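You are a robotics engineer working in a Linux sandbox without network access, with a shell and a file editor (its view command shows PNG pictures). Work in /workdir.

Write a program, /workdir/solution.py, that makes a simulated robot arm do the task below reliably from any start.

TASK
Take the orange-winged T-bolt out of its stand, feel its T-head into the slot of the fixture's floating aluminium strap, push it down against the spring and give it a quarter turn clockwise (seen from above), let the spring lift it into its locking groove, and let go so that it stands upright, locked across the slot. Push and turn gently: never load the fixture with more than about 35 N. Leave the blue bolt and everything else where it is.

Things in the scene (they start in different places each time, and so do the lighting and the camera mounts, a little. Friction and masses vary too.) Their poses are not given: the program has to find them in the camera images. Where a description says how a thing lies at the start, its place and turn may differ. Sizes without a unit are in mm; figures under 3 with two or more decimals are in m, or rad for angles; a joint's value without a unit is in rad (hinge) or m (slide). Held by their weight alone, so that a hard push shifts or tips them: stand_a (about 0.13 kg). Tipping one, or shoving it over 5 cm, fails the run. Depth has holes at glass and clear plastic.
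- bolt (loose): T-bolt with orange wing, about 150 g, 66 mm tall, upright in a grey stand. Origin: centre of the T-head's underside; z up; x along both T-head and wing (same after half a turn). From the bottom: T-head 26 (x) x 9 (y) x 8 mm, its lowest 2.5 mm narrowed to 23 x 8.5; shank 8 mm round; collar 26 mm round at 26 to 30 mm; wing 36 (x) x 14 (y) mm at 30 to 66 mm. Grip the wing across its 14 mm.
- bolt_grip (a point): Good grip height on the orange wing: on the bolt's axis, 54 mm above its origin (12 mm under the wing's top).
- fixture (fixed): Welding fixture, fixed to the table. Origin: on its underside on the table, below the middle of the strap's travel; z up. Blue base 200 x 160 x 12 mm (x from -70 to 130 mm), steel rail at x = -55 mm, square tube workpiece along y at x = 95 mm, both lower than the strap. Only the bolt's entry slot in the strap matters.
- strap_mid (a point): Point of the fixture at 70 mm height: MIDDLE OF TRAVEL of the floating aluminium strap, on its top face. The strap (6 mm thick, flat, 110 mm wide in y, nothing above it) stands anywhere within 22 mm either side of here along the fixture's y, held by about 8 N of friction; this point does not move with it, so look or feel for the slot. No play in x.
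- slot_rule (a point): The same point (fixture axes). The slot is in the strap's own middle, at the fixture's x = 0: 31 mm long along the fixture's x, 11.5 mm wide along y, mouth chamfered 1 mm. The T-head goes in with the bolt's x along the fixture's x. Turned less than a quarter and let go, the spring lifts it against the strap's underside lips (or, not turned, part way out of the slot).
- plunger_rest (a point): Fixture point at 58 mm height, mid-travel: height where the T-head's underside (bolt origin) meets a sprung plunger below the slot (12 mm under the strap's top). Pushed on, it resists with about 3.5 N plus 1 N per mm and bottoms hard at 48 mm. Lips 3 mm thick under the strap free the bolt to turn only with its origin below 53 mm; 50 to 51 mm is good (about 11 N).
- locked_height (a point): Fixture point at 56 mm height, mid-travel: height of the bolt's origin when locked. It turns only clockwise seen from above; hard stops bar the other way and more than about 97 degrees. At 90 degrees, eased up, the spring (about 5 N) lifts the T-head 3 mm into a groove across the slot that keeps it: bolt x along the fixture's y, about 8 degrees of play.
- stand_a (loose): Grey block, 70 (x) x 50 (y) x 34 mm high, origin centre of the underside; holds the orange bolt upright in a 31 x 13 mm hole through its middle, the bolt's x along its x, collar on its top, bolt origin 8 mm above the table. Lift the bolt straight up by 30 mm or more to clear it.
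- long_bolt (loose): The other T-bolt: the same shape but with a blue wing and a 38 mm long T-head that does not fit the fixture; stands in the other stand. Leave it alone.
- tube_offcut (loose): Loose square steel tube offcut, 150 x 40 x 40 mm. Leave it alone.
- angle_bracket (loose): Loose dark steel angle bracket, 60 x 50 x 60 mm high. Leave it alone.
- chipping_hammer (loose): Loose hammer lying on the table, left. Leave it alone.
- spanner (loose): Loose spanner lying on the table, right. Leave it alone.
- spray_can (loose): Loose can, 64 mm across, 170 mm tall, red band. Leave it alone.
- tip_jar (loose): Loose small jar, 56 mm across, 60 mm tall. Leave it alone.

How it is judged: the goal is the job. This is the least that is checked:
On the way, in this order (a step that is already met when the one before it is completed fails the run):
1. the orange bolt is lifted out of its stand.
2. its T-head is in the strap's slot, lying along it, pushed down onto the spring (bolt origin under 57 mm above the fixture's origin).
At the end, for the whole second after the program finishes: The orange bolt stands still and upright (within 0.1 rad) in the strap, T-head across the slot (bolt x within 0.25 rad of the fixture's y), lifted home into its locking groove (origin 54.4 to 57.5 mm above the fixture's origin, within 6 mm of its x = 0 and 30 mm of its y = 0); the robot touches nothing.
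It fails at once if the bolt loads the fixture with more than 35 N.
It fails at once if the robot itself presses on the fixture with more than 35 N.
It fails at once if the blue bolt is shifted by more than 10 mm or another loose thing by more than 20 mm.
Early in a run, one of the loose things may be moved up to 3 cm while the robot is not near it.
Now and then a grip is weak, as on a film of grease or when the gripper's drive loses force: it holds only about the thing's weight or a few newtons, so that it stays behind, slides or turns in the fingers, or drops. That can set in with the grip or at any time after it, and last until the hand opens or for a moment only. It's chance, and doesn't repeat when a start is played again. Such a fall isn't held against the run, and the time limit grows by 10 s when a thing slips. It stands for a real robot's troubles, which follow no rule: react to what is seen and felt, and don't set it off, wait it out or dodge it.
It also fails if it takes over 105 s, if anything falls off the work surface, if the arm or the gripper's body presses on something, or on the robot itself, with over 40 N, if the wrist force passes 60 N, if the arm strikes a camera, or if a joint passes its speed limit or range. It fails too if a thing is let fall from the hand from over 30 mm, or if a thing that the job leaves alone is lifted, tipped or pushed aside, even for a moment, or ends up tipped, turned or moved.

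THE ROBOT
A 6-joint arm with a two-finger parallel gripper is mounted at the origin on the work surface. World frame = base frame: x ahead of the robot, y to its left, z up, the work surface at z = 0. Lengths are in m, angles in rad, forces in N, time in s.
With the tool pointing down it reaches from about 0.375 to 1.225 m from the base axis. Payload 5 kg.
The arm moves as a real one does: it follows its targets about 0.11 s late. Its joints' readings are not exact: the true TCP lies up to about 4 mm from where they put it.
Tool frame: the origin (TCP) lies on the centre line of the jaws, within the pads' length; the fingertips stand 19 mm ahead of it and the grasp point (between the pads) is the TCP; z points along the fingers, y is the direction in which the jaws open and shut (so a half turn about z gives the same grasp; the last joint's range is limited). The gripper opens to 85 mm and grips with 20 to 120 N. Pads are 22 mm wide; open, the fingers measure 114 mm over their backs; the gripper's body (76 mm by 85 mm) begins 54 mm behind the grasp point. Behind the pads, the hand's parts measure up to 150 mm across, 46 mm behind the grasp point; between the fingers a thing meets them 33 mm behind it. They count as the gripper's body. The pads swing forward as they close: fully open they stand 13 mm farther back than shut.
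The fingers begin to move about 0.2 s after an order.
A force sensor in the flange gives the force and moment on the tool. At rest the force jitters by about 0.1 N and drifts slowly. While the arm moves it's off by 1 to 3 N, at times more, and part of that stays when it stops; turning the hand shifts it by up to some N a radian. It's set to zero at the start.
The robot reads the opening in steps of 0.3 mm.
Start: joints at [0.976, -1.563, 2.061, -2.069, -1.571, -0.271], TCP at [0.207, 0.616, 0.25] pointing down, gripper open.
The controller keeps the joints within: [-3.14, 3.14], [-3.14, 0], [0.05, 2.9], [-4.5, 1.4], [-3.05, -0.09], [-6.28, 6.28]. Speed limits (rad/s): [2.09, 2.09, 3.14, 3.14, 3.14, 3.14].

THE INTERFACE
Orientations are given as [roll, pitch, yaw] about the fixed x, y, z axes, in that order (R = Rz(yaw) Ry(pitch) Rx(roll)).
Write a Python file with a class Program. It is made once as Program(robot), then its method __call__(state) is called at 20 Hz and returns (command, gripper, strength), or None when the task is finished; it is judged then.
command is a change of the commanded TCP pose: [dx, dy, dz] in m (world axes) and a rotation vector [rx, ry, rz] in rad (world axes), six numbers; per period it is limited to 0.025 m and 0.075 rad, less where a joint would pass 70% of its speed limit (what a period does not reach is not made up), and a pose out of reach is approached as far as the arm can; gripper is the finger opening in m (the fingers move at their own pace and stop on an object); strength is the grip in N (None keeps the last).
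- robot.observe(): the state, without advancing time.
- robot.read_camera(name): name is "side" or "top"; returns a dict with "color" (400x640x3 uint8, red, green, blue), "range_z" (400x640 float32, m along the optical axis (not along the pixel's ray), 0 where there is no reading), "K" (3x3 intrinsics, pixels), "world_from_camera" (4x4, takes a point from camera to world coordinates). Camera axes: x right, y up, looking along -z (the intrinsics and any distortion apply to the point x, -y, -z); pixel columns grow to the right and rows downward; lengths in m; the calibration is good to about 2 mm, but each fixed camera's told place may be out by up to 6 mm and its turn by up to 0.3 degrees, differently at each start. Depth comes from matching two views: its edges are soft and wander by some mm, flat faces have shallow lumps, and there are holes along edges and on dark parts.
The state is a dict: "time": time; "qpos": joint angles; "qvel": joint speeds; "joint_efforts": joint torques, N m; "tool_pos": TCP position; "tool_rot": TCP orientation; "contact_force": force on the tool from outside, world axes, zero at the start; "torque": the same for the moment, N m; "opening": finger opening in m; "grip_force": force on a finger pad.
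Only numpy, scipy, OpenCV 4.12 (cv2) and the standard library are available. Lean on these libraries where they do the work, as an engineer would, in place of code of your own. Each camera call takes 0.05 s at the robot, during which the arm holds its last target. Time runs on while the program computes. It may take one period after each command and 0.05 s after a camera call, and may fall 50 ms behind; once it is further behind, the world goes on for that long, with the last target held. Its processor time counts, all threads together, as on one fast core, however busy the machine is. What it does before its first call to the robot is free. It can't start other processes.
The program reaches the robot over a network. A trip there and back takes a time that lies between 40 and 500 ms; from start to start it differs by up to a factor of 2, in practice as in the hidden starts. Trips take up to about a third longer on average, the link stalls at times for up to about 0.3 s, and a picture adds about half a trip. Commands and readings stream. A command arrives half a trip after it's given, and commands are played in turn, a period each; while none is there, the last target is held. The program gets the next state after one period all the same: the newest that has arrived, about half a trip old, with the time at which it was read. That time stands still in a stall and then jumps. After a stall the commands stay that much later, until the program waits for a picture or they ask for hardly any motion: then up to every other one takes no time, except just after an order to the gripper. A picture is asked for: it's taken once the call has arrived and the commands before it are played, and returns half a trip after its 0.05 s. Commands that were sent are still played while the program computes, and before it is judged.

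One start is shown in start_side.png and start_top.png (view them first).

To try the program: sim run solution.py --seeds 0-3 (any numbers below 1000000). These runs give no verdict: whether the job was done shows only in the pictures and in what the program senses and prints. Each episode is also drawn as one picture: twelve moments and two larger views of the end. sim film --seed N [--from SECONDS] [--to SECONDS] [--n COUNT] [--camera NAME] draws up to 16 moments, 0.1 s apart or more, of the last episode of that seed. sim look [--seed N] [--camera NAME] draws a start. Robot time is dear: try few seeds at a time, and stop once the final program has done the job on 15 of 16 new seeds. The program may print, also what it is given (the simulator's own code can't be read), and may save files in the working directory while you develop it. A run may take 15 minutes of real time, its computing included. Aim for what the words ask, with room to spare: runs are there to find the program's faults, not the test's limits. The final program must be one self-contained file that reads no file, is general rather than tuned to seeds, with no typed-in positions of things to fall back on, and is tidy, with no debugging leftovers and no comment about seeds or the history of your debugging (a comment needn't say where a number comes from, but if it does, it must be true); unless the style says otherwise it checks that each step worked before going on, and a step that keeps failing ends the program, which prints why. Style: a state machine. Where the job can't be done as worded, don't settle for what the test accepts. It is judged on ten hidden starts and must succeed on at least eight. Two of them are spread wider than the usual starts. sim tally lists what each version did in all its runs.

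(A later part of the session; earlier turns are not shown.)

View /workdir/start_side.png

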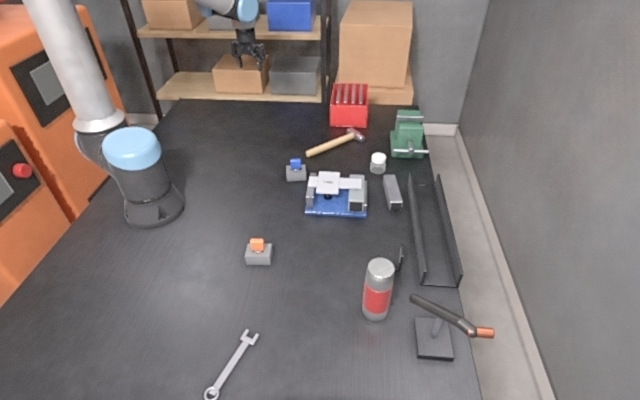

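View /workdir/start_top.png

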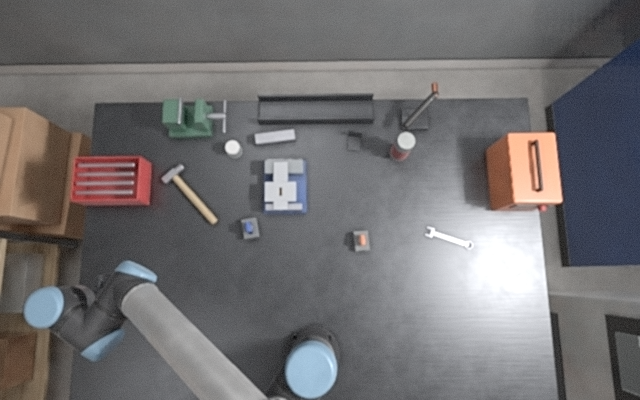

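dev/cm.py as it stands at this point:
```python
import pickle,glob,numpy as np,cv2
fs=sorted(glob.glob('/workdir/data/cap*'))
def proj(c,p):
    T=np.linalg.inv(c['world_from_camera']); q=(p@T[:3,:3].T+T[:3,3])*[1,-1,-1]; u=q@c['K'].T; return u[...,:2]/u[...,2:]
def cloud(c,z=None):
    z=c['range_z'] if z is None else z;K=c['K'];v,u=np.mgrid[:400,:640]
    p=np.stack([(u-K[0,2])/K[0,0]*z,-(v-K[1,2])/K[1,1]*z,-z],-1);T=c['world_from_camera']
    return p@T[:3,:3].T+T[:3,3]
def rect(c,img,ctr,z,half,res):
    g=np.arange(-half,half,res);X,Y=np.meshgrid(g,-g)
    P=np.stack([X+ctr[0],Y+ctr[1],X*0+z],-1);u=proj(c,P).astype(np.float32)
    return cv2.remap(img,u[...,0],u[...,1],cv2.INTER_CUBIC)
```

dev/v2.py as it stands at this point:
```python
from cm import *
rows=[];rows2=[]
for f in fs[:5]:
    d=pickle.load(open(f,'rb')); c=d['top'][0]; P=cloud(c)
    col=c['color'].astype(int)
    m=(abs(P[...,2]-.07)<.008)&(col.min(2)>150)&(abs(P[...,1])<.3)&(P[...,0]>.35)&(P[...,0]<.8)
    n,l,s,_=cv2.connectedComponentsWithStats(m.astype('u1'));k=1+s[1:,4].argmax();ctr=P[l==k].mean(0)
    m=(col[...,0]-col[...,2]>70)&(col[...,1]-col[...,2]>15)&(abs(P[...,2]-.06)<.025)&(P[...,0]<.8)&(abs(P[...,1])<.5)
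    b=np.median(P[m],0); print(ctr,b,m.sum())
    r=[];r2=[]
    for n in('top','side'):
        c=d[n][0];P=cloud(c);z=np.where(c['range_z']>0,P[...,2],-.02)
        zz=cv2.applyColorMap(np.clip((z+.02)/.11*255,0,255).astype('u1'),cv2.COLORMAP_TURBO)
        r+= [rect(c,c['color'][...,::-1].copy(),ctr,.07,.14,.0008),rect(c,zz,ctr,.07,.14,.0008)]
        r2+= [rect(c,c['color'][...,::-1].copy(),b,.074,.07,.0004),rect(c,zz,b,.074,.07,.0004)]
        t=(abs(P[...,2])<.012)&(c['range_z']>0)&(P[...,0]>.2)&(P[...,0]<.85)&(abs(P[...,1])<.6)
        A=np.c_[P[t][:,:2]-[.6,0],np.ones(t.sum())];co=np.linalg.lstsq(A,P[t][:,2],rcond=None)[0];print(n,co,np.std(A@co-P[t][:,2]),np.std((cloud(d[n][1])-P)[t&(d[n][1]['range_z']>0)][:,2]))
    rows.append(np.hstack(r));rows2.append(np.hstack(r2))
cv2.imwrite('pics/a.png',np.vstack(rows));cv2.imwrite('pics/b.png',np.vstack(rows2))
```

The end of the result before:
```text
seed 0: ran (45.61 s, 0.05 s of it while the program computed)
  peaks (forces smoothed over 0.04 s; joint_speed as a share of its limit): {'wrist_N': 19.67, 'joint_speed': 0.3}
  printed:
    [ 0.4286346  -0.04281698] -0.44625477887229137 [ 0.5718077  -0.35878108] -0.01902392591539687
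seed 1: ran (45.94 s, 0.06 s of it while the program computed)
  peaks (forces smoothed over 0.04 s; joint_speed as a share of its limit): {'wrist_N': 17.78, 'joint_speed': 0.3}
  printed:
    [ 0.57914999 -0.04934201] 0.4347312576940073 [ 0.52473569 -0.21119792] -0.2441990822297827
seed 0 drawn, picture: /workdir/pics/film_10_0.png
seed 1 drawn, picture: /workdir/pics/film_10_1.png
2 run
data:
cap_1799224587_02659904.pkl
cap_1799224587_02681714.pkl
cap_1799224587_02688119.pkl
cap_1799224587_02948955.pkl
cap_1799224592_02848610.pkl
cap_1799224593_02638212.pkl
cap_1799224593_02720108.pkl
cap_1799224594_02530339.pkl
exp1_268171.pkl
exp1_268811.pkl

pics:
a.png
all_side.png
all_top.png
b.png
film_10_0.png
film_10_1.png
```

View /workdir/pics/film_10_0.png

```bash
cd /workdir; cat > dev/v3.py <<'E'
from cm import *
np.set_printoptions(precision=2,suppress=True,linewidth=200)
rows=[]
for f in sorted(glob.glob('data/exp1*')):
    log,pics=pickle.load(open(f,'rb'))
    r=[]
    for tag,n,c,st in pics[2:]:
        u=proj(c,st['tool_pos']-[0,0,.01]).astype(int)
        im=cv2.resize(c['color'][u[1]-35:u[1]+35,u[0]-35:u[0]+35,::-1],None,fx=5,fy=5,interpolation=cv2.INTER_CUBIC);cv2.putText(im,tag+n,(5,15),0,.5,(0,255,0));r.append(im)
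    rows+=[np.hstack(r[:5]),np.hstack(r[5:10])]
    last=None
    for i,(tag,p,e,st) in enumerate(log):
        nxt=log[min(i+1,len(log)-1)][0]
        if tag!=nxt or (tag in('slide','close') and i%4==0) or (tag=='touch' and log[i+14][0]!='touch') or (tag in ('hold','carry','lift','turn') and i%6==0):
            print(tag,'%.2f'%st['time'],p*1e3,(st['tool_pos']-p)*1e3,st['contact_force'],st['torque'],'%.1f %.1f'%(st['opening']*1e3,st['grip_force']))
cv2.imwrite('pics/a.png',np.vstack(rows))
E
python3 dev/v3.py
```

View /workdir/pics/a.png

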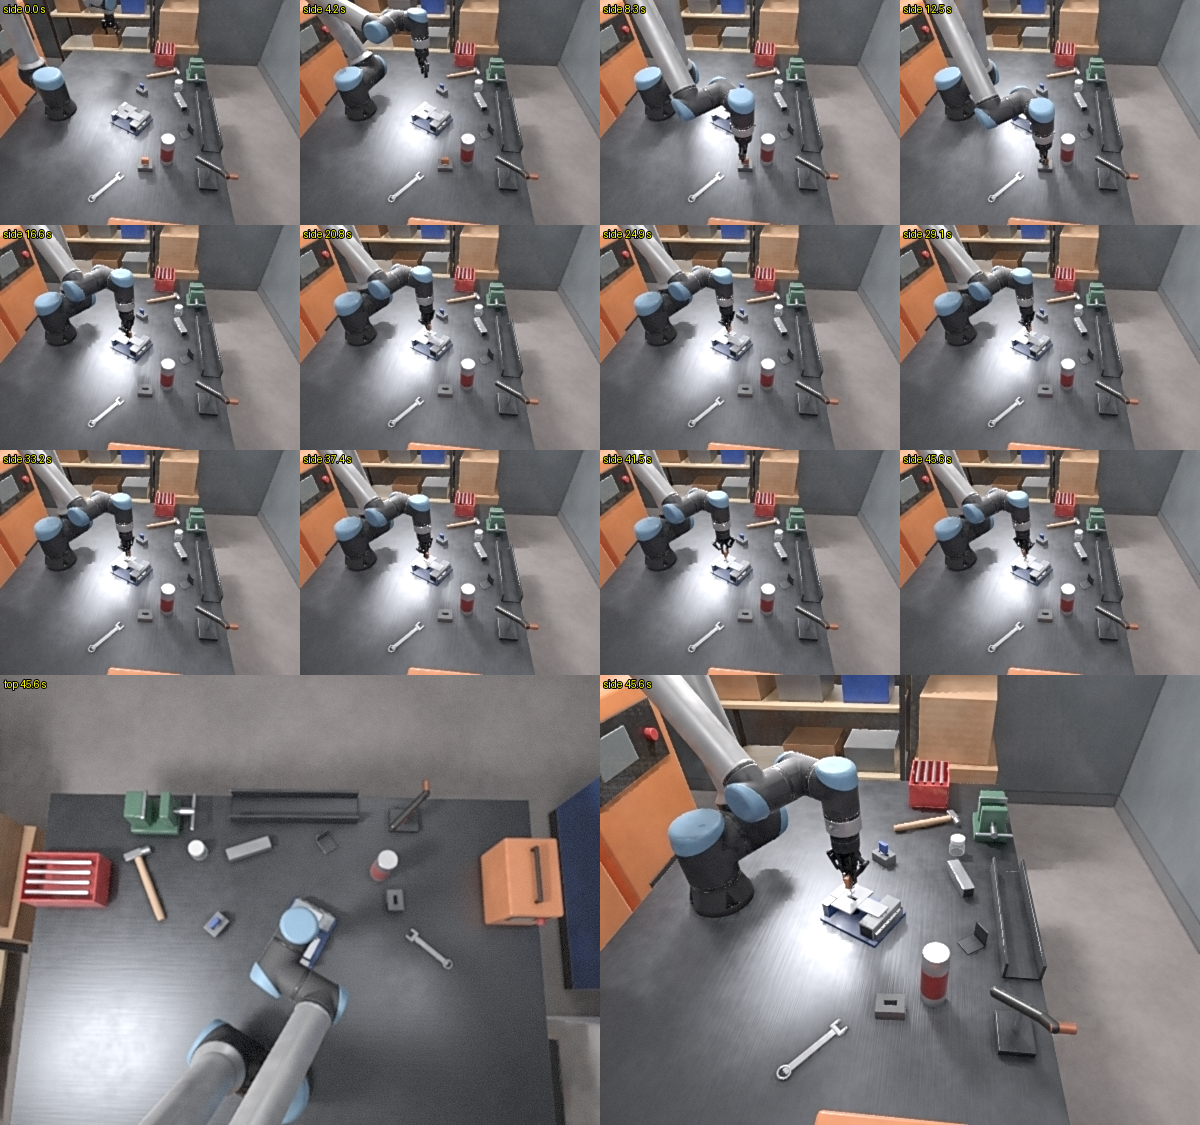

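```text
 0.00 [206.82 616.24 250.34] [0. 0. 0.] [0. 0. 0.] [0.01 0.   0.  ] 85.4 0.0
go 8.65 [ 524.74 -211.2    62.  ] [-0.01 -0.   -0.  ] [-9.68  1.21  0.29] [ 0.02  0.04 -0.06] 44.9 0.0
close 9.40 [ 524.74 -211.2    62.  ] [0. 0. 0.] [-9.55  1.07  0.34] [ 0.02  0.03 -0.07] 44.9 0.0
close 9.60 [ 524.74 -211.2    62.  ] [ 0.01 -0.    0.01] [-9.44  1.11  0.61] [ 0.02  0.03 -0.06] 44.9 0.0
close 9.75 [ 524.74 -211.2    62.  ] [ 0. -0.  0.] [-9.59  1.02  0.69] [ 0.02  0.02 -0.06] 32.9 0.0
close 9.98 [ 524.74 -211.2    62.  ] [ 0.1  -0.09  0.13] [-10.2    1.63   3.15] [ 0.1   0.18 -0.06] 13.1 58.8
close 10.20 [ 524.74 -211.2    62.  ] [ 0.1  -0.1   0.13] [-10.1    1.01   3.13] [ 0.1   0.17 -0.06] 13.1 58.8
close 10.38 [ 524.74 -211.2    62.  ] [ 0.1  -0.08  0.12] [-10.11   1.23   2.97] [ 0.1   0.18 -0.06] 13.1 58.8
close 10.58 [ 524.74 -211.2    62.  ] [ 0.11 -0.1   0.13] [-10.16   1.01   3.04] [ 0.09  0.17 -0.06] 13.1 58.8
close 10.79 [ 524.74 -211.2    62.  ] [ 0.1  -0.09  0.13] [-10.14   1.08   3.16] [ 0.09  0.18 -0.06] 13.1 58.8
lift 11.44 [ 524.74 -211.2    72.19] [-0.07  0.06 -9.82] [-9.67  0.57 -1.96] [ 0.05  0.05 -0.07] 13.1 58.4
lift 11.69 [ 524.74 -211.2    96.5 ] [ -0.18   0.14 -25.9 ] [-10.03   0.98  -3.24] [ 0.04  0.05 -0.06] 13.1 58.4
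lift 12.03 [ 524.74 -211.2   125.5 ] [ -0.09   0.08 -29.13] [-8.35  0.46 -2.42] [ 0.04  0.06 -0.07] 13.1 58.4
lift 12.31 [ 524.74 -211.2   149.81] [ -0.06   0.06 -27.6 ] [-8.99  1.22 -2.53] [ 0.03  0.05 -0.06] 13.1 58.4
lift 12.63 [ 524.74 -211.2   160.  ] [ -0.04   0.04 -11.39] [-9.65  1.21 -0.98] [ 0.03  0.05 -0.07] 13.1 58.4
lift 12.93 [ 524.74 -211.2   160.  ] [-0.03  0.04 -0.47] [-9.21  1.4  -2.02] [ 0.04  0.05 -0.07] 13.1 58.4
lift 13.23 [ 524.74 -211.2   160.  ] [-0.1   0.08 -0.14] [-9.45  0.95 -2.08] [ 0.04  0.05 -0.06] 13.1 58.4
lift 13.43 [ 524.74 -211.2   160.  ] [-0.1   0.09 -0.14] [-9.31  1.31 -2.15] [ 0.03  0.05 -0.07] 13.1 58.4
carry 14.19 [ 525.43 -209.14  160.  ] [-0.8  -1.98 -0.14] [-9.49  1.06 -1.94] [ 0.03  0.05 -0.06] 13.1 58.4
carry 14.49 [ 534.28 -182.81  160.  ] [ -8.5  -24.98  -0.14] [-9.73  0.83 -2.07] [-0.05  0.08 -0.07] 13.1 58.4
carry 14.78 [ 549.23 -138.35  160.  ] [-15.38 -45.55  -0.15] [-7.93 -0.28 -2.54] [-0.03  0.08 -0.06] 13.1 58.4
carry 15.07 [565.04 -91.3  160.  ] [-17.35 -51.58  -0.13] [-7.42 -1.02 -0.99] [ 0.01  0.05 -0.05] 13.1 58.4
carry 15.40 [576.51 -57.21 160.  ] [-11.8  -34.97  -0.13] [-5.71 -1.2  -1.12] [ 0.05  0.02 -0.02] 13.1 58.4
carry 15.70 [579.15 -49.34 160.  ] [-3.07 -8.76 -0.14] [-6.11 -2.12 -2.84] [ 0.1   0.01 -0.01] 13.1 58.4
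carry 16.00 [579.15 -49.34 160.  ] [-0.15 -0.02 -0.14] [-5.74 -1.88 -1.93] [ 0.01  0.03 -0.02] 13.1 58.4
carry 16.20 [579.15 -49.34 160.  ] [-0.13  0.05 -0.15] [-6.16 -1.71 -1.85] [ 0.01  0.03 -0.02] 13.1 58.4
hover 19.30 [568.62 -26.67 132.  ] [-0.13  0.04 -0.13] [-5.26 -1.9  -1.72] [ 0.02  0.03 -0.02] 13.1 58.4
touch 22.83 [568.62 -26.67 124.9 ] [-0.13  0.05  0.52] [-5.23 -1.3  -1.18] [ 0.02  0.01 -0.01] 13.1 58.4
touch 22.89 [568.62 -26.67 124.8 ] [-0.12  0.05  0.51] [-4.88 -0.7  -1.28] [ 0.01  0.02 -0.01] 13.1 58.4
touch 22.93 [568.62 -26.67 124.7 ] [-0.13  0.05  0.52] [-4.96 -1.03 -1.16] [ 0.01  0.02 -0.  ] 13.1 58.4
touch 22.98 [568.62 -26.67 124.6 ] [-0.12  0.05  0.53] [-5.23 -1.23 -0.96] [ 0.01  0.02 -0.01] 13.1 58.4
touch 23.03 [568.62 -26.67 124.5 ] [-0.12  0.05  0.49] [-5.33 -1.14 -1.4 ] [ 0.01  0.02 -0.01] 13.1 58.4
touch 23.08 [568.62 -26.67 124.4 ] [-0.13  0.05  0.46] [-5.14 -0.74 -1.27] [ 0.01  0.02 -0.01] 13.1 58.4
touch 23.13 [568.62 -26.67 124.3 ] [-0.13  0.04  0.46] [-5.4  -1.09 -1.01] [ 0.01  0.03 -0.  ] 13.1 58.4
touch 23.19 [568.62 -26.67 124.2 ] [-0.13  0.05  0.45] [-5.27 -1.03 -1.16] [ 0.01  0.02 -0.01] 13.1 58.4
touch 23.22 [568.62 -26.67 124.1 ] [-0.13  0.05  0.51] [-4.9  -1.29 -1.23] [ 0.01  0.02 -0.  ] 13.1 58.4
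touch 23.27 [568.62 -26.67 124.  ] [-0.13  0.05  0.52] [-5.21 -0.96 -1.04] [ 0.02  0.01 -0.01] 13.1 58.4
touch 23.34 [568.62 -26.67 123.9 ] [-0.12  0.04  0.48] [-5.79 -1.14 -1.1 ] [ 0.01  0.02 -0.  ] 13.1 58.4
touch 23.40 [568.62 -26.67 123.8 ] [-0.13  0.04  0.47] [-5.14 -1.26 -1.22] [0.01 0.02 0.  ] 13.1 58.4
touch 23.43 [568.62 -26.67 123.7 ] [-0.12  0.04  0.51] [-5.98 -0.75  0.79] [ 0.06  0.14 -0.  ] 13.1 58.5
touch 23.48 [568.62 -26.67 123.6 ] [-0.05  0.02  0.59] [-5.87 -0.95  2.12] [0.08 0.18 0.  ] 13.1 58.7
hold 23.60 [568.62 -26.67 123.6 ] [ 0.1  -0.04  0.54] [-6.35 -0.74  5.07] [0.13 0.36 0.  ] 13.1 59.3
hold 23.89 [568.62 -26.67 123.6 ] [ 0.39 -0.14  0.48] [-7.22 -0.46  9.56] [ 0.24  0.67 -0.  ] 13.1 60.0
hold 24.18 [568.62 -26.67 123.6 ] [ 0.38 -0.14  0.47] [-7.52 -0.39  9.43] [ 0.24  0.68 -0.01] 13.1 60.0
hold 24.49 [568.62 -26.67 123.6 ] [ 0.38 -0.13  0.47] [-7.08 -0.26  9.37] [ 0.24  0.68 -0.  ] 13.1 60.0
step0 25.63 [568.62 -26.67 123.4 ] [ 0.51 -0.17  0.63] [-8.02 -0.21 12.65] [ 0.29  0.86 -0.  ] 13.1 60.4
step1 26.48 [568.62 -26.67 123.2 ] [ 0.65 -0.24  0.8 ] [-8.35  0.29 15.17] [0.35 1.02 0.  ] 13.1 60.9
step2 27.33 [568.62 -26.67 123.  ] [ 0.78 -0.28  0.95] [-9.08 -0.16 17.89] [ 0.4   1.18 -0.  ] 13.1 61.3
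back 30.03 [568.62 -26.67 123.6 ] [ 0.51 -0.19  0.49] [-3.79 -1.27  5.25] [-0.13 -0.42 -0.  ] 13.1 59.4
slide 30.08 [568.71 -26.85 123.6 ] [ 0.43 -0.02  0.49] [-3.93 -1.39  5.49] [-0.12 -0.42 -0.01] 13.1 59.4
slide 30.28 [569.04 -27.57 123.6 ] [0.1  0.65 0.48] [-4.07 -1.09  6.01] [ 0.09 -0.29 -0.  ] 13.1 59.4
slide 30.48 [569.38 -28.3  123.6 ] [-0.03  0.9   0.47] [-5.55  0.84  7.97] [0.56 0.24 0.01] 13.1 59.8
slide 30.69 [569.72 -29.03 123.6 ] [-0.02  0.9   0.47] [-5.96  0.86  8.12] [0.54 0.25 0.01] 13.1 59.8
slide 30.85 [570.05 -29.75 123.6 ] [-0.13  1.14  0.47] [-6.2   0.67  8.17] [0.55 0.25 0.01] 13.1 59.8
slide 31.08 [570.39 -30.48 123.6 ] [-0.09  1.03  0.47] [-5.83  1.08  7.78] [0.55 0.25 0.01] 13.1 59.8
slide 31.27 [570.73 -31.2  123.6 ] [-0.1   1.06  0.48] [-5.96  0.15  8.25] [0.55 0.26 0.01] 13.1 59.8
slide 31.48 [571.06 -31.93 123.6 ] [-0.08  1.03  0.48] [-6.31  1.14  8.24] [0.56 0.25 0.01] 13.1 59.8
slide 31.64 [571.4  -32.65 123.6 ] [-0.15  1.18  0.48] [-6.21  0.89  8.  ] [0.55 0.25 0.01] 13.1 59.8
slide 31.89 [571.74 -33.38 123.6 ] [-0.07  0.99  0.49] [-6.44  0.92  7.92] [0.56 0.26 0.01] 13.1 59.8
slide 32.08 [572.07 -34.1  123.6 ] [-0.1   1.06  0.47] [-6.59  1.09  7.79] [0.55 0.25 0.01] 13.1 59.8
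slide 32.28 [572.41 -34.83 123.6 ] [-0.11  1.08  0.48] [-6.45  0.98  7.9 ] [0.58 0.26 0.01] 13.1 59.8
slide 32.49 [572.75 -35.56 123.6 ] [-0.02  0.88  0.47] [-6.74  1.29  8.03] [0.55 0.25 0.02] 13.1 59.8
slide 32.69 [573.09 -36.28 123.6 ] [-0.03  0.9   0.48] [-6.74  0.54  7.98] [0.56 0.25 0.01] 13.1 59.8
slide 32.89 [573.42 -37.01 123.6 ] [-0.03  0.93  0.48] [-6.35  1.1   8.43] [0.56 0.25 0.01] 13.1 59.8
slide 33.09 [573.76 -37.73 123.6 ] [-0.06  0.99  0.48] [-6.72  0.49  7.99] [0.55 0.26 0.01] 13.1 59.8
slide 33.28 [574.1  -38.46 123.6 ] [-0.08  1.02  0.48] [-6.13  0.72  8.05] [0.56 0.25 0.01] 13.1 59.8
slide 33.48 [574.43 -39.18 123.6 ] [-0.1   1.05  0.48] [-6.45  0.42  7.84] [0.56 0.26 0.01] 13.1 59.8
slide 33.68 [574.77 -39.91 123.6 ] [-0.09  1.02  0.48] [-6.38  0.6   8.29] [0.55 0.26 0.  ] 13.1 59.8
slide 33.89 [575.11 -40.63 123.6 ] [-0.07  0.99  0.48] [-6.4   0.58  7.94] [0.56 0.26 0.01] 13.1 59.8
slide 34.08 [575.44 -41.36 123.6 ] [-0.08  1.02  0.48] [-6.58  0.83  7.65] [0.56 0.25 0.01] 13.1 59.8
slide 34.28 [575.78 -42.09 123.6 ] [-0.08  1.02  0.49] [-6.49  0.75  7.97] [0.56 0.26 0.01] 13.1 59.8
slide 34.48 [576.12 -42.81 123.6 ] [-0.11  1.08  0.48] [-6.33  0.83  8.13] [0.56 0.25 0.  ] 13.1 59.8
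slide 34.64 [576.45 -43.54 123.6 ] [-0.18  1.23  0.48] [-6.12  0.81  8.4 ] [0.57 0.25 0.01] 13.1 59.8
slide 34.88 [576.79 -44.26 123.6 ] [-0.05  0.96  0.49] [-6.09  0.47  8.14] [0.56 0.25 0.01] 13.1 59.8
slide 35.09 [577.13 -44.99 123.6 ] [-0.06  0.98  0.49] [-6.35  0.75  8.14] [0.55 0.25 0.01] 13.1 59.8
slide 35.28 [577.47 -45.71 123.6 ] [-0.08  1.02  0.49] [-6.3   0.78  8.19] [0.56 0.25 0.  ] 13.1 59.8
slide 35.49 [577.8  -46.44 123.6 ] [-0.09  1.04  0.49] [-6.46  0.57  8.28] [0.56 0.25 0.01] 13.1 59.8
slide 35.68 [578.14 -47.17 123.6 ] [-0.04  0.93  0.48] [-6.6   0.66  8.58] [0.56 0.25 0.01] 13.1 59.8
slide 35.89 [578.48 -47.89 123.6 ] [-0.04  0.92  0.48] [-6.84  1.01  8.54] [0.56 0.25 0.01] 13.1 59.8
slide 36.08 [578.81 -48.62 123.6 ] [-0.06  0.95  0.48] [-6.27  0.58  8.27] [0.55 0.25 0.01] 13.1 59.8
slide 36.28 [579.15 -49.34 123.6 ] [-0.06  0.96  0.48] [-6.58  0.9   7.93] [0.54 0.25 0.01] 13.1 59.8
slide 36.48 [579.49 -50.07 123.6 ] [-0.05  0.95  0.49] [-6.4   0.94  7.97] [0.55 0.24 0.01] 13.1 59.8
slide 36.66 [579.82 -50.79 123.6 ] [-0.12  1.07  0.48] [-6.53  0.43  8.07] [0.57 0.24 0.01] 13.1 59.8
slide 36.88 [580.16 -51.52 123.6 ] [-0.12  1.05  0.46] [-6.15  0.7   8.09] [0.56 0.23 0.02] 13.1 59.8
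slide 37.09 [580.5  -52.24 123.6 ] [-0.1   0.99  0.46] [-6.14  0.07  7.8 ] [0.54 0.21 0.01] 13.1 59.8
slide 37.27 [580.83 -52.97 123.6 ] [-0.16  1.07  0.42] [-6.13  0.79  6.76] [0.52 0.16 0.01] 13.1 59.7
slide 37.48 [581.17 -53.7  123.6 ] [-0.29  1.05  0.25] [-4.55 -0.61  1.53] [ 0.12 -0.16  0.01] 13.1 58.9
slide 37.68 [581.51 -54.42 123.6 ] [-0.64  1.14 -0.13] [-5.23 -0.76 -1.88] [0.02 0.03 0.  ] 13.1 58.4
slide 37.89 [581.85 -55.15 123.6 ] [-0.63  1.13 -0.14] [-5.58 -0.71 -1.58] [0.01 0.03 0.  ] 13.1 58.4
slide 38.08 [582.18 -55.87 123.6 ] [-0.64  1.16 -0.13] [-5.54 -0.59 -1.91] [ 0.02  0.03 -0.  ] 13.1 58.4
slide 38.27 [582.52 -56.6  123.6 ] [-0.66  1.19 -0.14] [-4.61 -0.72 -1.69] [0.03 0.05 0.01] 13.1 58.4
slide 38.49 [582.86 -57.32 123.6 ] [-0.87  1.44 -0.35] [-7.16  4.16 -1.05] [1.62 0.72 0.05] 13.1 58.6
slide 38.58 [583.02 -57.69 123.6 ] [-1.02  1.65 -0.45] [-7.82  6.13 -0.48] [2.22 1.   0.07] 13.1 58.7
up 40.04 [583.02 -57.69 143.6 ] [-0.12  0.04 -0.15] [-5.49 -1.48 -2.45] [ 0.01  0.04 -0.01] 13.1 58.8
turn 40.08 [583.02 -57.69 143.6 ] [-0.13  0.05 -0.14] [-5.68 -1.46 -2.16] [0.01 0.04 0.  ] 13.1 58.8
turn 40.38 [583.02 -57.69 143.6 ] [-0.14  0.05 -0.15] [-5.47 -1.24 -1.83] [ 0.01  0.04 -0.01] 13.1 58.8
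turn 40.67 [583.02 -57.69 143.6 ] [-0.13  0.05 -0.14] [-5.84 -1.56 -2.26] [ 0.01  0.04 -0.01] 13.1 58.8
turn 40.99 [583.02 -57.69 143.6 ] [-0.13  0.04 -0.14] [-6.06 -0.78 -1.57] [ 0.01  0.04 -0.02] 13.1 58.8
turn 41.27 [583.02 -57.69 143.6 ] [-0.13  0.05 -0.15] [-7.03 -0.3  -1.84] [ 0.02  0.05 -0.03] 13.1 58.8
turn 41.59 [583.02 -57.69 143.6 ] [-0.12  0.05 -0.14] [-8.58 -0.25 -2.03] [ 0.03  0.05 -0.05] 13.1 58.8
turn 41.88 [583.02 -57.69 143.6 ] [-0.13  0.06 -0.15] [-9.03 -0.13 -2.06] [ 0.03  0.06 -0.06] 13.1 58.8
turn 42.18 [583.02 -57.69 143.6 ] [-0.14  0.05 -0.15] [-10.18   1.69  -1.84] [ 0.04  0.06 -0.09] 13.1 58.8
turn 42.44 [583.02 -57.69 143.6 ] [-0.13  0.05 -0.14] [-11.21   2.85  -1.92] [ 0.04  0.06 -0.11] 13.1 58.8
turn 42.77 [583.02 -57.69 143.6 ] [-0.13  0.05 -0.15] [-11.19   4.08  -2.39] [ 0.05  0.06 -0.14] 13.1 58.8
turn 43.09 [583.02 -57.69 143.6 ] [-0.13  0.04 -0.14] [-11.5    5.74  -2.23] [ 0.06  0.06 -0.15] 13.1 58.8
turn 43.38 [583.02 -57.69 143.6 ] [-0.13  0.05 -0.14] [-11.73   6.26  -1.75] [ 0.06  0.06 -0.16] 13.1 58.8
turn 43.68 [583.02 -57.69 143.6 ] [-0.13  0.05 -0.14] [-11.21   6.46  -1.97] [ 0.07  0.06 -0.17] 13.1 58.8
turn 43.98 [583.02 -57.69 143.6 ] [-0.13  0.05 -0.14] [-10.85   6.44  -2.4 ] [ 0.07  0.05 -0.17] 13.1 58.8
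 0.00 [206.82 616.23 250.34] [0. 0. 0.] [0. 0. 0.] [-0. -0.  0.] 85.4 0.0
go 9.62 [ 571.81 -358.78   62.  ] [0.   0.01 0.01] [ 8.63 -9.12  0.28] [-0.28 -0.3  -0.1 ] 44.9 0.0
close 10.36 [ 571.81 -358.78   62.  ] [0.   0.01 0.  ] [ 8.67 -9.31  0.33] [-0.29 -0.31 -0.1 ] 44.9 0.0
close 10.53 [ 571.81 -358.78   62.  ] [0.01 0.01 0.  ] [ 8.75 -9.    0.13] [-0.29 -0.3  -0.11] 44.9 0.0
close 10.76 [ 571.81 -358.78   62.  ] [0.02 0.05 0.  ] [ 8.64 -8.9   0.42] [-0.21 -0.33 -0.1 ] 15.5 0.0
close 10.96 [ 571.81 -358.78   62.  ] [ 0.08 -0.05  0.11] [ 8.44 -8.61  2.13] [-0.09 -0.27 -0.1 ] 13.1 58.3
close 11.15 [ 571.81 -358.78   62.  ] [ 0.08 -0.05  0.12] [ 8.49 -8.49  1.94] [-0.09 -0.28 -0.1 ] 13.1 58.3
close 11.36 [ 571.81 -358.78   62.  ] [ 0.07 -0.04  0.11] [ 8.27 -8.4   2.3 ] [-0.1  -0.27 -0.09] 13.1 58.3
close 11.56 [ 571.81 -358.78   62.  ] [ 0.07 -0.03  0.1 ] [ 8.39 -8.79  2.54] [-0.1  -0.27 -0.1 ] 13.1 58.3
close 11.71 [ 571.81 -358.78   62.  ] [ 0.08 -0.05  0.12] [ 8.34 -8.47  2.57] [-0.09 -0.28 -0.09] 13.1 58.3
lift 12.26 [ 571.81 -358.78   69.26] [ 0.04 -0.   -7.08] [ 8.91 -8.75 -0.65] [-0.26 -0.35 -0.1 ] 13.1 58.3
lift 12.54 [ 571.81 -358.78   91.86] [ -0.14   0.15 -22.67] [ 8.62 -8.5  -2.11] [-0.29 -0.3  -0.11] 13.1 58.3
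lift 12.87 [ 571.81 -358.78  120.74] [ -0.09   0.1  -27.01] [ 8.02 -9.32 -2.12] [-0.3 -0.3 -0.1] 13.1 58.3
lift 13.17 [ 571.81 -358.78  146.48] [ -0.04   0.04 -23.94] [ 8.06 -8.94 -1.31] [-0.29 -0.28 -0.1 ] 13.1 58.3
lift 13.45 [ 571.81 -358.78  159.68] [ -0.01   0.03 -13.26] [ 8.03 -8.11 -0.76] [-0.28 -0.29 -0.1 ] 13.1 58.3
lift 13.76 [ 571.81 -358.78  160.  ] [ 0.    0.03 -0.65] [ 8.7  -9.13 -1.92] [-0.29 -0.3  -0.1 ] 13.1 58.3
lift 14.05 [ 571.81 -358.78  160.  ] [-0.07  0.08 -0.12] [ 8.24 -8.8  -2.09] [-0.29 -0.29 -0.1 ] 13.1 58.3
lift 14.32 [ 571.81 -358.78  160.  ] [-0.07  0.08 -0.12] [ 8.4  -8.79 -1.85] [-0.29 -0.3  -0.1 ] 13.1 58.3
carry 14.93 [ 571.57 -358.25  160.  ] [ 0.17 -0.44 -0.13] [ 8.82 -9.   -2.16] [-0.29 -0.3  -0.1 ] 13.1 58.3
carry 15.22 [ 561.2  -335.38  160.  ] [  9.51 -21.04  -0.11] [ 9.12 -9.97 -2.01] [-0.39 -0.34 -0.11] 13.1 58.3
carry 15.53 [ 539.15 -286.71  160.  ] [ 19.46 -42.99  -0.08] [  8.48 -10.73  -2.03] [-0.42 -0.34 -0.11] 13.1 58.3
carry 15.82 [ 510.42 -223.3   160.  ] [ 25.29 -55.67  -0.02] [  9.39 -10.55  -1.52] [-0.39 -0.31 -0.12] 13.1 58.3
carry 16.12 [ 480.02 -156.21  160.  ] [ 26.63 -58.47   0.03] [  9.64 -11.71  -2.34] [-0.38 -0.3  -0.12] 13.1 58.3
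carry 16.40 [452.95 -96.48 160.  ] [ 25.98 -57.     0.02] [  6.76 -13.58  -0.86] [-0.38 -0.29 -0.13] 13.1 58.3
carry 16.70 [434.24 -55.18 160.  ] [ 19.59 -43.04  -0.02] [  7.61 -12.25  -1.75] [-0.42 -0.28 -0.13] 13.1 58.3
carry 17.01 [428.63 -42.82 160.  ] [  6.02 -13.3   -0.08] [  8.45 -14.19  -1.14] [-0.37 -0.24 -0.15] 13.1 58.3
carry 17.31 [428.63 -42.82 160.  ] [ 0.   -0.14 -0.1 ] [  7.74 -13.95  -1.91] [-0.44 -0.27 -0.15] 13.1 58.3
carry 17.57 [428.63 -42.82 160.  ] [-0.09  0.06 -0.11] [  7.9  -14.38  -1.64] [-0.46 -0.27 -0.15] 13.1 58.3
hover 20.55 [439.42 -20.27 132.  ] [-0.1   0.06 -0.1 ] [  7.76 -13.71  -1.59] [-0.44 -0.28 -0.14] 13.1 58.3
touch 24.06 [439.42 -20.27 124.8 ] [-0.1   0.06  0.6 ] [  7.99 -13.67  -1.58] [-0.44 -0.28 -0.15] 13.1 58.3
touch 24.06 [439.42 -20.27 124.7 ] [-0.1   0.06  0.7 ] [  7.99 -13.67  -1.58] [-0.44 -0.28 -0.15] 13.1 58.3
touch 24.06 [439.42 -20.27 124.6 ] [-0.1   0.06  0.8 ] [  7.99 -13.67  -1.58] [-0.44 -0.28 -0.15] 13.1 58.3
touch 24.27 [439.42 -20.27 124.5 ] [-0.1   0.06  0.53] [  8.22 -13.71  -1.45] [-0.44 -0.28 -0.14] 13.1 58.3
touch 24.32 [439.42 -20.27 124.4 ] [-0.11  0.06  0.61] [  8.34 -13.7   -1.04] [-0.45 -0.28 -0.15] 13.1 58.3
touch 24.40 [439.42 -20.27 124.3 ] [-0.1   0.06  0.71] [  8.18 -13.82  -1.44] [-0.44 -0.28 -0.15] 13.1 58.3
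touch 24.44 [439.42 -20.27 124.2 ] [-0.09  0.06  0.77] [  8.14 -13.72  -1.19] [-0.44 -0.28 -0.15] 13.1 58.3
touch 24.50 [439.42 -20.27 124.1 ] [-0.09  0.05  0.74] [  8.05 -13.99  -1.39] [-0.44 -0.27 -0.14] 13.1 58.3
touch 24.50 [439.42 -20.27 124.  ] [-0.09  0.05  0.84] [  8.05 -13.99  -1.39] [-0.44 -0.27 -0.14] 13.1 58.3
touch 24.58 [439.42 -20.27 123.9 ] [-0.1   0.05  0.64] [  8.39 -13.59  -1.09] [-0.43 -0.28 -0.14] 13.1 58.3
touch 24.65 [439.42 -20.27 123.8 ] [-0.09  0.05  0.52] [  7.69 -13.44  -0.98] [-0.43 -0.28 -0.14] 13.1 58.3
touch 24.68 [439.42 -20.27 123.7 ] [-0.11  0.06  0.52] [  7.97 -13.2   -1.11] [-0.44 -0.28 -0.14] 13.1 58.3
touch 24.73 [439.42 -20.27 123.6 ] [-0.11  0.06  0.49] [  7.56 -13.61  -1.06] [-0.43 -0.27 -0.14] 13.1 58.3
touch 24.78 [439.42 -20.27 123.5 ] [-0.07  0.04  0.5 ] [  6.92 -13.11   1.63] [-0.33 -0.08 -0.14] 13.1 58.6
hold 25.08 [439.42 -20.27 123.5 ] [ 0.33 -0.14  0.4 ] [  5.75 -12.24   8.61] [-0.12  0.4  -0.15] 13.1 59.6
hold 25.38 [439.42 -20.27 123.5 ] [ 0.34 -0.14  0.39] [  5.72 -12.4    8.86] [-0.1   0.48 -0.15] 13.1 59.6
hold 25.69 [439.42 -20.27 123.5 ] [ 0.34 -0.14  0.39] [  5.64 -12.29   9.49] [-0.1   0.48 -0.15] 13.1 59.6
hold 25.78 [439.42 -20.27 123.5 ] [ 0.34 -0.15  0.39] [  5.98 -12.12   9.28] [-0.09  0.47 -0.15] 13.1 59.6
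step0 26.92 [439.42 -20.27 123.3 ] [ 0.48 -0.21  0.55] [  4.83 -12.12  12.6 ] [ 0.02  0.74 -0.15] 13.1 60.1
step1 27.93 [439.42 -20.27 123.1 ] [ 0.64 -0.28  0.72] [  3.96 -11.91  16.2 ] [ 0.11  0.89 -0.15] 13.1 60.6
step2 28.79 [439.42 -20.27 122.9 ] [ 0.77 -0.35  0.87] [  3.52 -11.27  19.37] [ 0.22  1.16 -0.15] 13.1 61.1
back 31.48 [439.42 -20.27 123.5 ] [ 0.44 -0.21  0.42] [  9.28 -13.88   5.14] [-0.6  -0.66 -0.15] 13.1 59.4
slide 31.54 [439.34 -20.45 123.5 ] [ 0.54 -0.04  0.43] [  9.23 -14.04   5.19] [-0.62 -0.68 -0.14] 13.1 59.4
slide 31.71 [438.99 -21.17 123.5 ] [0.88 0.66 0.43] [  9.21 -13.93   4.68] [-0.56 -0.71 -0.14] 13.1 59.4
slide 31.82 [438.65 -21.89 123.5 ] [1.12 1.22 0.42] [  9.42 -12.63   6.15] [-0.16 -0.6  -0.14] 13.1 59.3
slide 32.14 [438.3  -22.61 123.5 ] [1.03 1.14 0.42] [  8.76 -12.23   6.6 ] [-0.01 -0.47 -0.14] 13.1 59.4
slide 32.31 [437.96 -23.33 123.5 ] [1.15 1.39 0.41] [  9.43 -12.41   5.99] [-0.   -0.46 -0.14] 13.1 59.4
slide 32.53 [437.61 -24.05 123.5 ] [1.11 1.31 0.42] [  8.95 -12.03   6.02] [-0.   -0.45 -0.14] 13.1 59.4
slide 32.74 [437.27 -24.78 123.5 ] [1.1  1.27 0.41] [  8.98 -11.56   6.49] [-0.01 -0.45 -0.15] 13.1 59.4
slide 32.94 [436.92 -25.5  123.5 ] [1.11 1.26 0.42] [  8.38 -11.91   6.32] [-0.01 -0.45 -0.14] 13.1 59.4
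slide 33.14 [436.58 -26.22 123.5 ] [1.1  1.27 0.42] [  9.   -11.72   6.28] [-0.   -0.46 -0.14] 13.1 59.4
slide 33.34 [436.23 -26.94 123.5 ] [1.1  1.26 0.42] [  9.13 -11.95   6.66] [-0.   -0.46 -0.15] 13.1 59.4
slide 33.53 [435.89 -27.66 123.5 ] [1.12 1.29 0.42] [  8.77 -11.99   6.57] [-0.   -0.46 -0.14] 13.1 59.4
slide 33.71 [435.54 -28.38 123.5 ] [1.15 1.39 0.4 ] [  8.92 -11.85   6.4 ] [-0.01 -0.46 -0.14] 13.1 59.4
slide 33.94 [435.19 -29.11 123.5 ] [1.09 1.27 0.41] [  8.76 -11.81   6.3 ] [-0.01 -0.46 -0.15] 13.1 59.4
slide 34.14 [434.85 -29.83 123.5 ] [1.1  1.26 0.42] [  8.98 -12.33   6.44] [-0.   -0.46 -0.15] 13.1 59.4
slide 34.32 [434.5  -30.55 123.5 ] [1.14 1.36 0.42] [  8.98 -12.04   5.7 ] [-0.   -0.46 -0.15] 13.1 59.4
slide 34.39 [434.16 -31.27 123.5 ] [1.35 1.8  0.41] [  8.74 -12.02   6.37] [-0.   -0.46 -0.15] 13.1 59.4
slide 34.73 [433.81 -31.99 123.5 ] [1.12 1.31 0.41] [  8.98 -12.06   6.61] [-0.   -0.47 -0.15] 13.1 59.4
slide 34.93 [433.47 -32.71 123.5 ] [1.12 1.32 0.41] [  9.19 -11.54   6.19] [-0.01 -0.47 -0.15] 13.1 59.4
slide 35.13 [433.12 -33.44 123.5 ] [1.12 1.32 0.41] [  9.52 -11.84   6.1 ] [-0.   -0.46 -0.15] 13.1 59.4
slide 35.31 [432.78 -34.16 123.5 ] [1.17 1.41 0.42] [  8.2  -11.72   6.67] [-0.01 -0.46 -0.14] 13.1 59.4
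slide 35.52 [432.43 -34.88 123.5 ] [1.15 1.37 0.41] [  8.83 -12.05   6.09] [-0.03 -0.46 -0.15] 13.1 59.4
slide 35.73 [432.09 -35.6  123.5 ] [1.12 1.35 0.41] [  9.43 -11.8    6.16] [-0.03 -0.45 -0.15] 13.1 59.4
slide 35.92 [431.74 -36.32 123.5 ] [1.13 1.38 0.4 ] [  8.38 -11.94   6.44] [-0.04 -0.45 -0.15] 13.1 59.4
slide 36.12 [431.4  -37.04 123.5 ] [1.13 1.38 0.4 ] [  8.66 -12.12   6.47] [-0.04 -0.45 -0.15] 13.1 59.3
slide 36.33 [431.05 -37.77 123.5 ] [1.1  1.32 0.4 ] [  8.87 -11.97   6.1 ] [-0.04 -0.45 -0.14] 13.1 59.3
slide 36.54 [430.71 -38.49 123.5 ] [1.07 1.29 0.38] [  8.55 -11.86   5.54] [-0.06 -0.46 -0.14] 13.1 59.3
slide 36.73 [430.36 -39.21 123.5 ] [1.08 1.33 0.38] [  8.58 -11.52   5.57] [-0.06 -0.46 -0.14] 13.1 59.3
slide 36.93 [430.02 -39.93 123.5 ] [1.07 1.34 0.36] [  8.95 -11.23   4.86] [-0.05 -0.49 -0.14] 13.1 59.2
slide 37.12 [429.67 -40.65 123.5 ] [1.07 1.42 0.34] [  9.04 -11.93   4.42] [-0.07 -0.52 -0.14] 13.1 59.2
slide 37.33 [429.33 -41.37 123.5 ] [0.87 1.4  0.18] [  8.61 -13.06   1.39] [-0.4  -0.41 -0.15] 13.1 58.8
slide 37.52 [428.98 -42.1  123.5 ] [ 0.61  1.55 -0.09] [  8.39 -13.66  -1.34] [-0.43 -0.29 -0.14] 13.1 58.4
slide 37.73 [428.63 -42.82 123.5 ] [ 0.59  1.54 -0.1 ] [  8.2  -13.31  -1.14] [-0.43 -0.28 -0.15] 13.1 58.4
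slide 37.91 [428.29 -43.54 123.5 ] [ 0.64  1.62 -0.1 ] [  8.27 -13.81  -1.18] [-0.44 -0.28 -0.15] 13.1 58.4
slide 38.13 [427.94 -44.26 123.5 ] [ 0.65  1.67 -0.1 ] [ 9.96 -9.79 -1.27] [ 0.73 -0.94 -0.16] 13.1 58.3
slide 38.29 [427.69 -44.8  123.5 ] [ 0.74  1.81 -0.08] [12.51 -5.78 -1.16] [ 1.86 -1.57 -0.17] 13.1 58.4
up 39.74 [427.69 -44.8  143.5 ] [-0.09  0.07 -0.1 ] [  8.28 -13.3   -1.9 ] [-0.44 -0.28 -0.14] 13.1 59.0
turn 39.91 [427.69 -44.8  143.5 ] [-0.1   0.07 -0.1 ] [  7.93 -13.69  -1.48] [-0.43 -0.28 -0.14] 13.1 59.0
turn 40.21 [427.69 -44.8  143.5 ] [-0.1   0.07 -0.1 ] [  8.24 -13.61  -1.85] [-0.44 -0.28 -0.15] 13.1 59.0
turn 40.54 [427.69 -44.8  143.5 ] [-0.1   0.07 -0.1 ] [  8.04 -14.66  -1.62] [-0.48 -0.27 -0.15] 13.1 58.9
turn 40.84 [427.69 -44.8  143.5 ] [-0.1   0.07 -0.1 ] [  6.4  -15.65  -1.61] [-0.51 -0.23 -0.16] 13.1 58.9
turn 41.14 [427.69 -44.8  143.5 ] [-0.1   0.07 -0.11] [  5.71 -16.88  -2.05] [-0.56 -0.23 -0.18] 13.1 58.9
turn 41.43 [427.69 -44.8  143.5 ] [-0.1   0.07 -0.1 ] [  5.36 -18.3   -3.03] [-0.6  -0.15 -0.19] 13.1 58.9
turn 41.73 [427.69 -44.8  143.5 ] [-0.11  0.07 -0.1 ] [  2.74 -19.89  -1.87] [-0.65 -0.09 -0.19] 13.1 58.9
turn 42.04 [427.69 -44.8  143.5 ] [-0.1   0.07 -0.1 ] [  1.29 -21.03  -2.36] [-0.67 -0.02 -0.19] 13.1 58.9
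turn 42.33 [427.69 -44.8  143.5 ] [-0.1   0.07 -0.1 ] [ -0.68 -21.54  -1.51] [-0.69  0.04 -0.2 ] 13.1 58.9
turn 42.63 [427.69 -44.8  143.5 ] [-0.1   0.08 -0.1 ] [ -2.67 -21.44  -1.71] [-0.68  0.1  -0.19] 13.1 58.9
turn 42.92 [427.69 -44.8  143.5 ] [-0.1   0.06 -0.1 ] [ -4.4  -20.9   -2.26] [-0.68  0.14 -0.19] 13.1 58.9
turn 43.24 [427.69 -44.8  143.5 ] [-0.1   0.07 -0.1 ] [ -5.32 -20.37  -1.92] [-0.66  0.17 -0.19] 13.1 58.9
turn 43.52 [427.69 -44.8  143.5 ] [-0.1   0.06 -0.1 ] [ -5.54 -20.38  -1.81] [-0.65  0.17 -0.18] 13.1 58.9
turn 43.83 [427.69 -44.8  143.5 ] [-0.1   0.07 -0.1 ] [ -5.04 -20.13  -1.93] [-0.66  0.19 -0.19] 13.1 58.9
```

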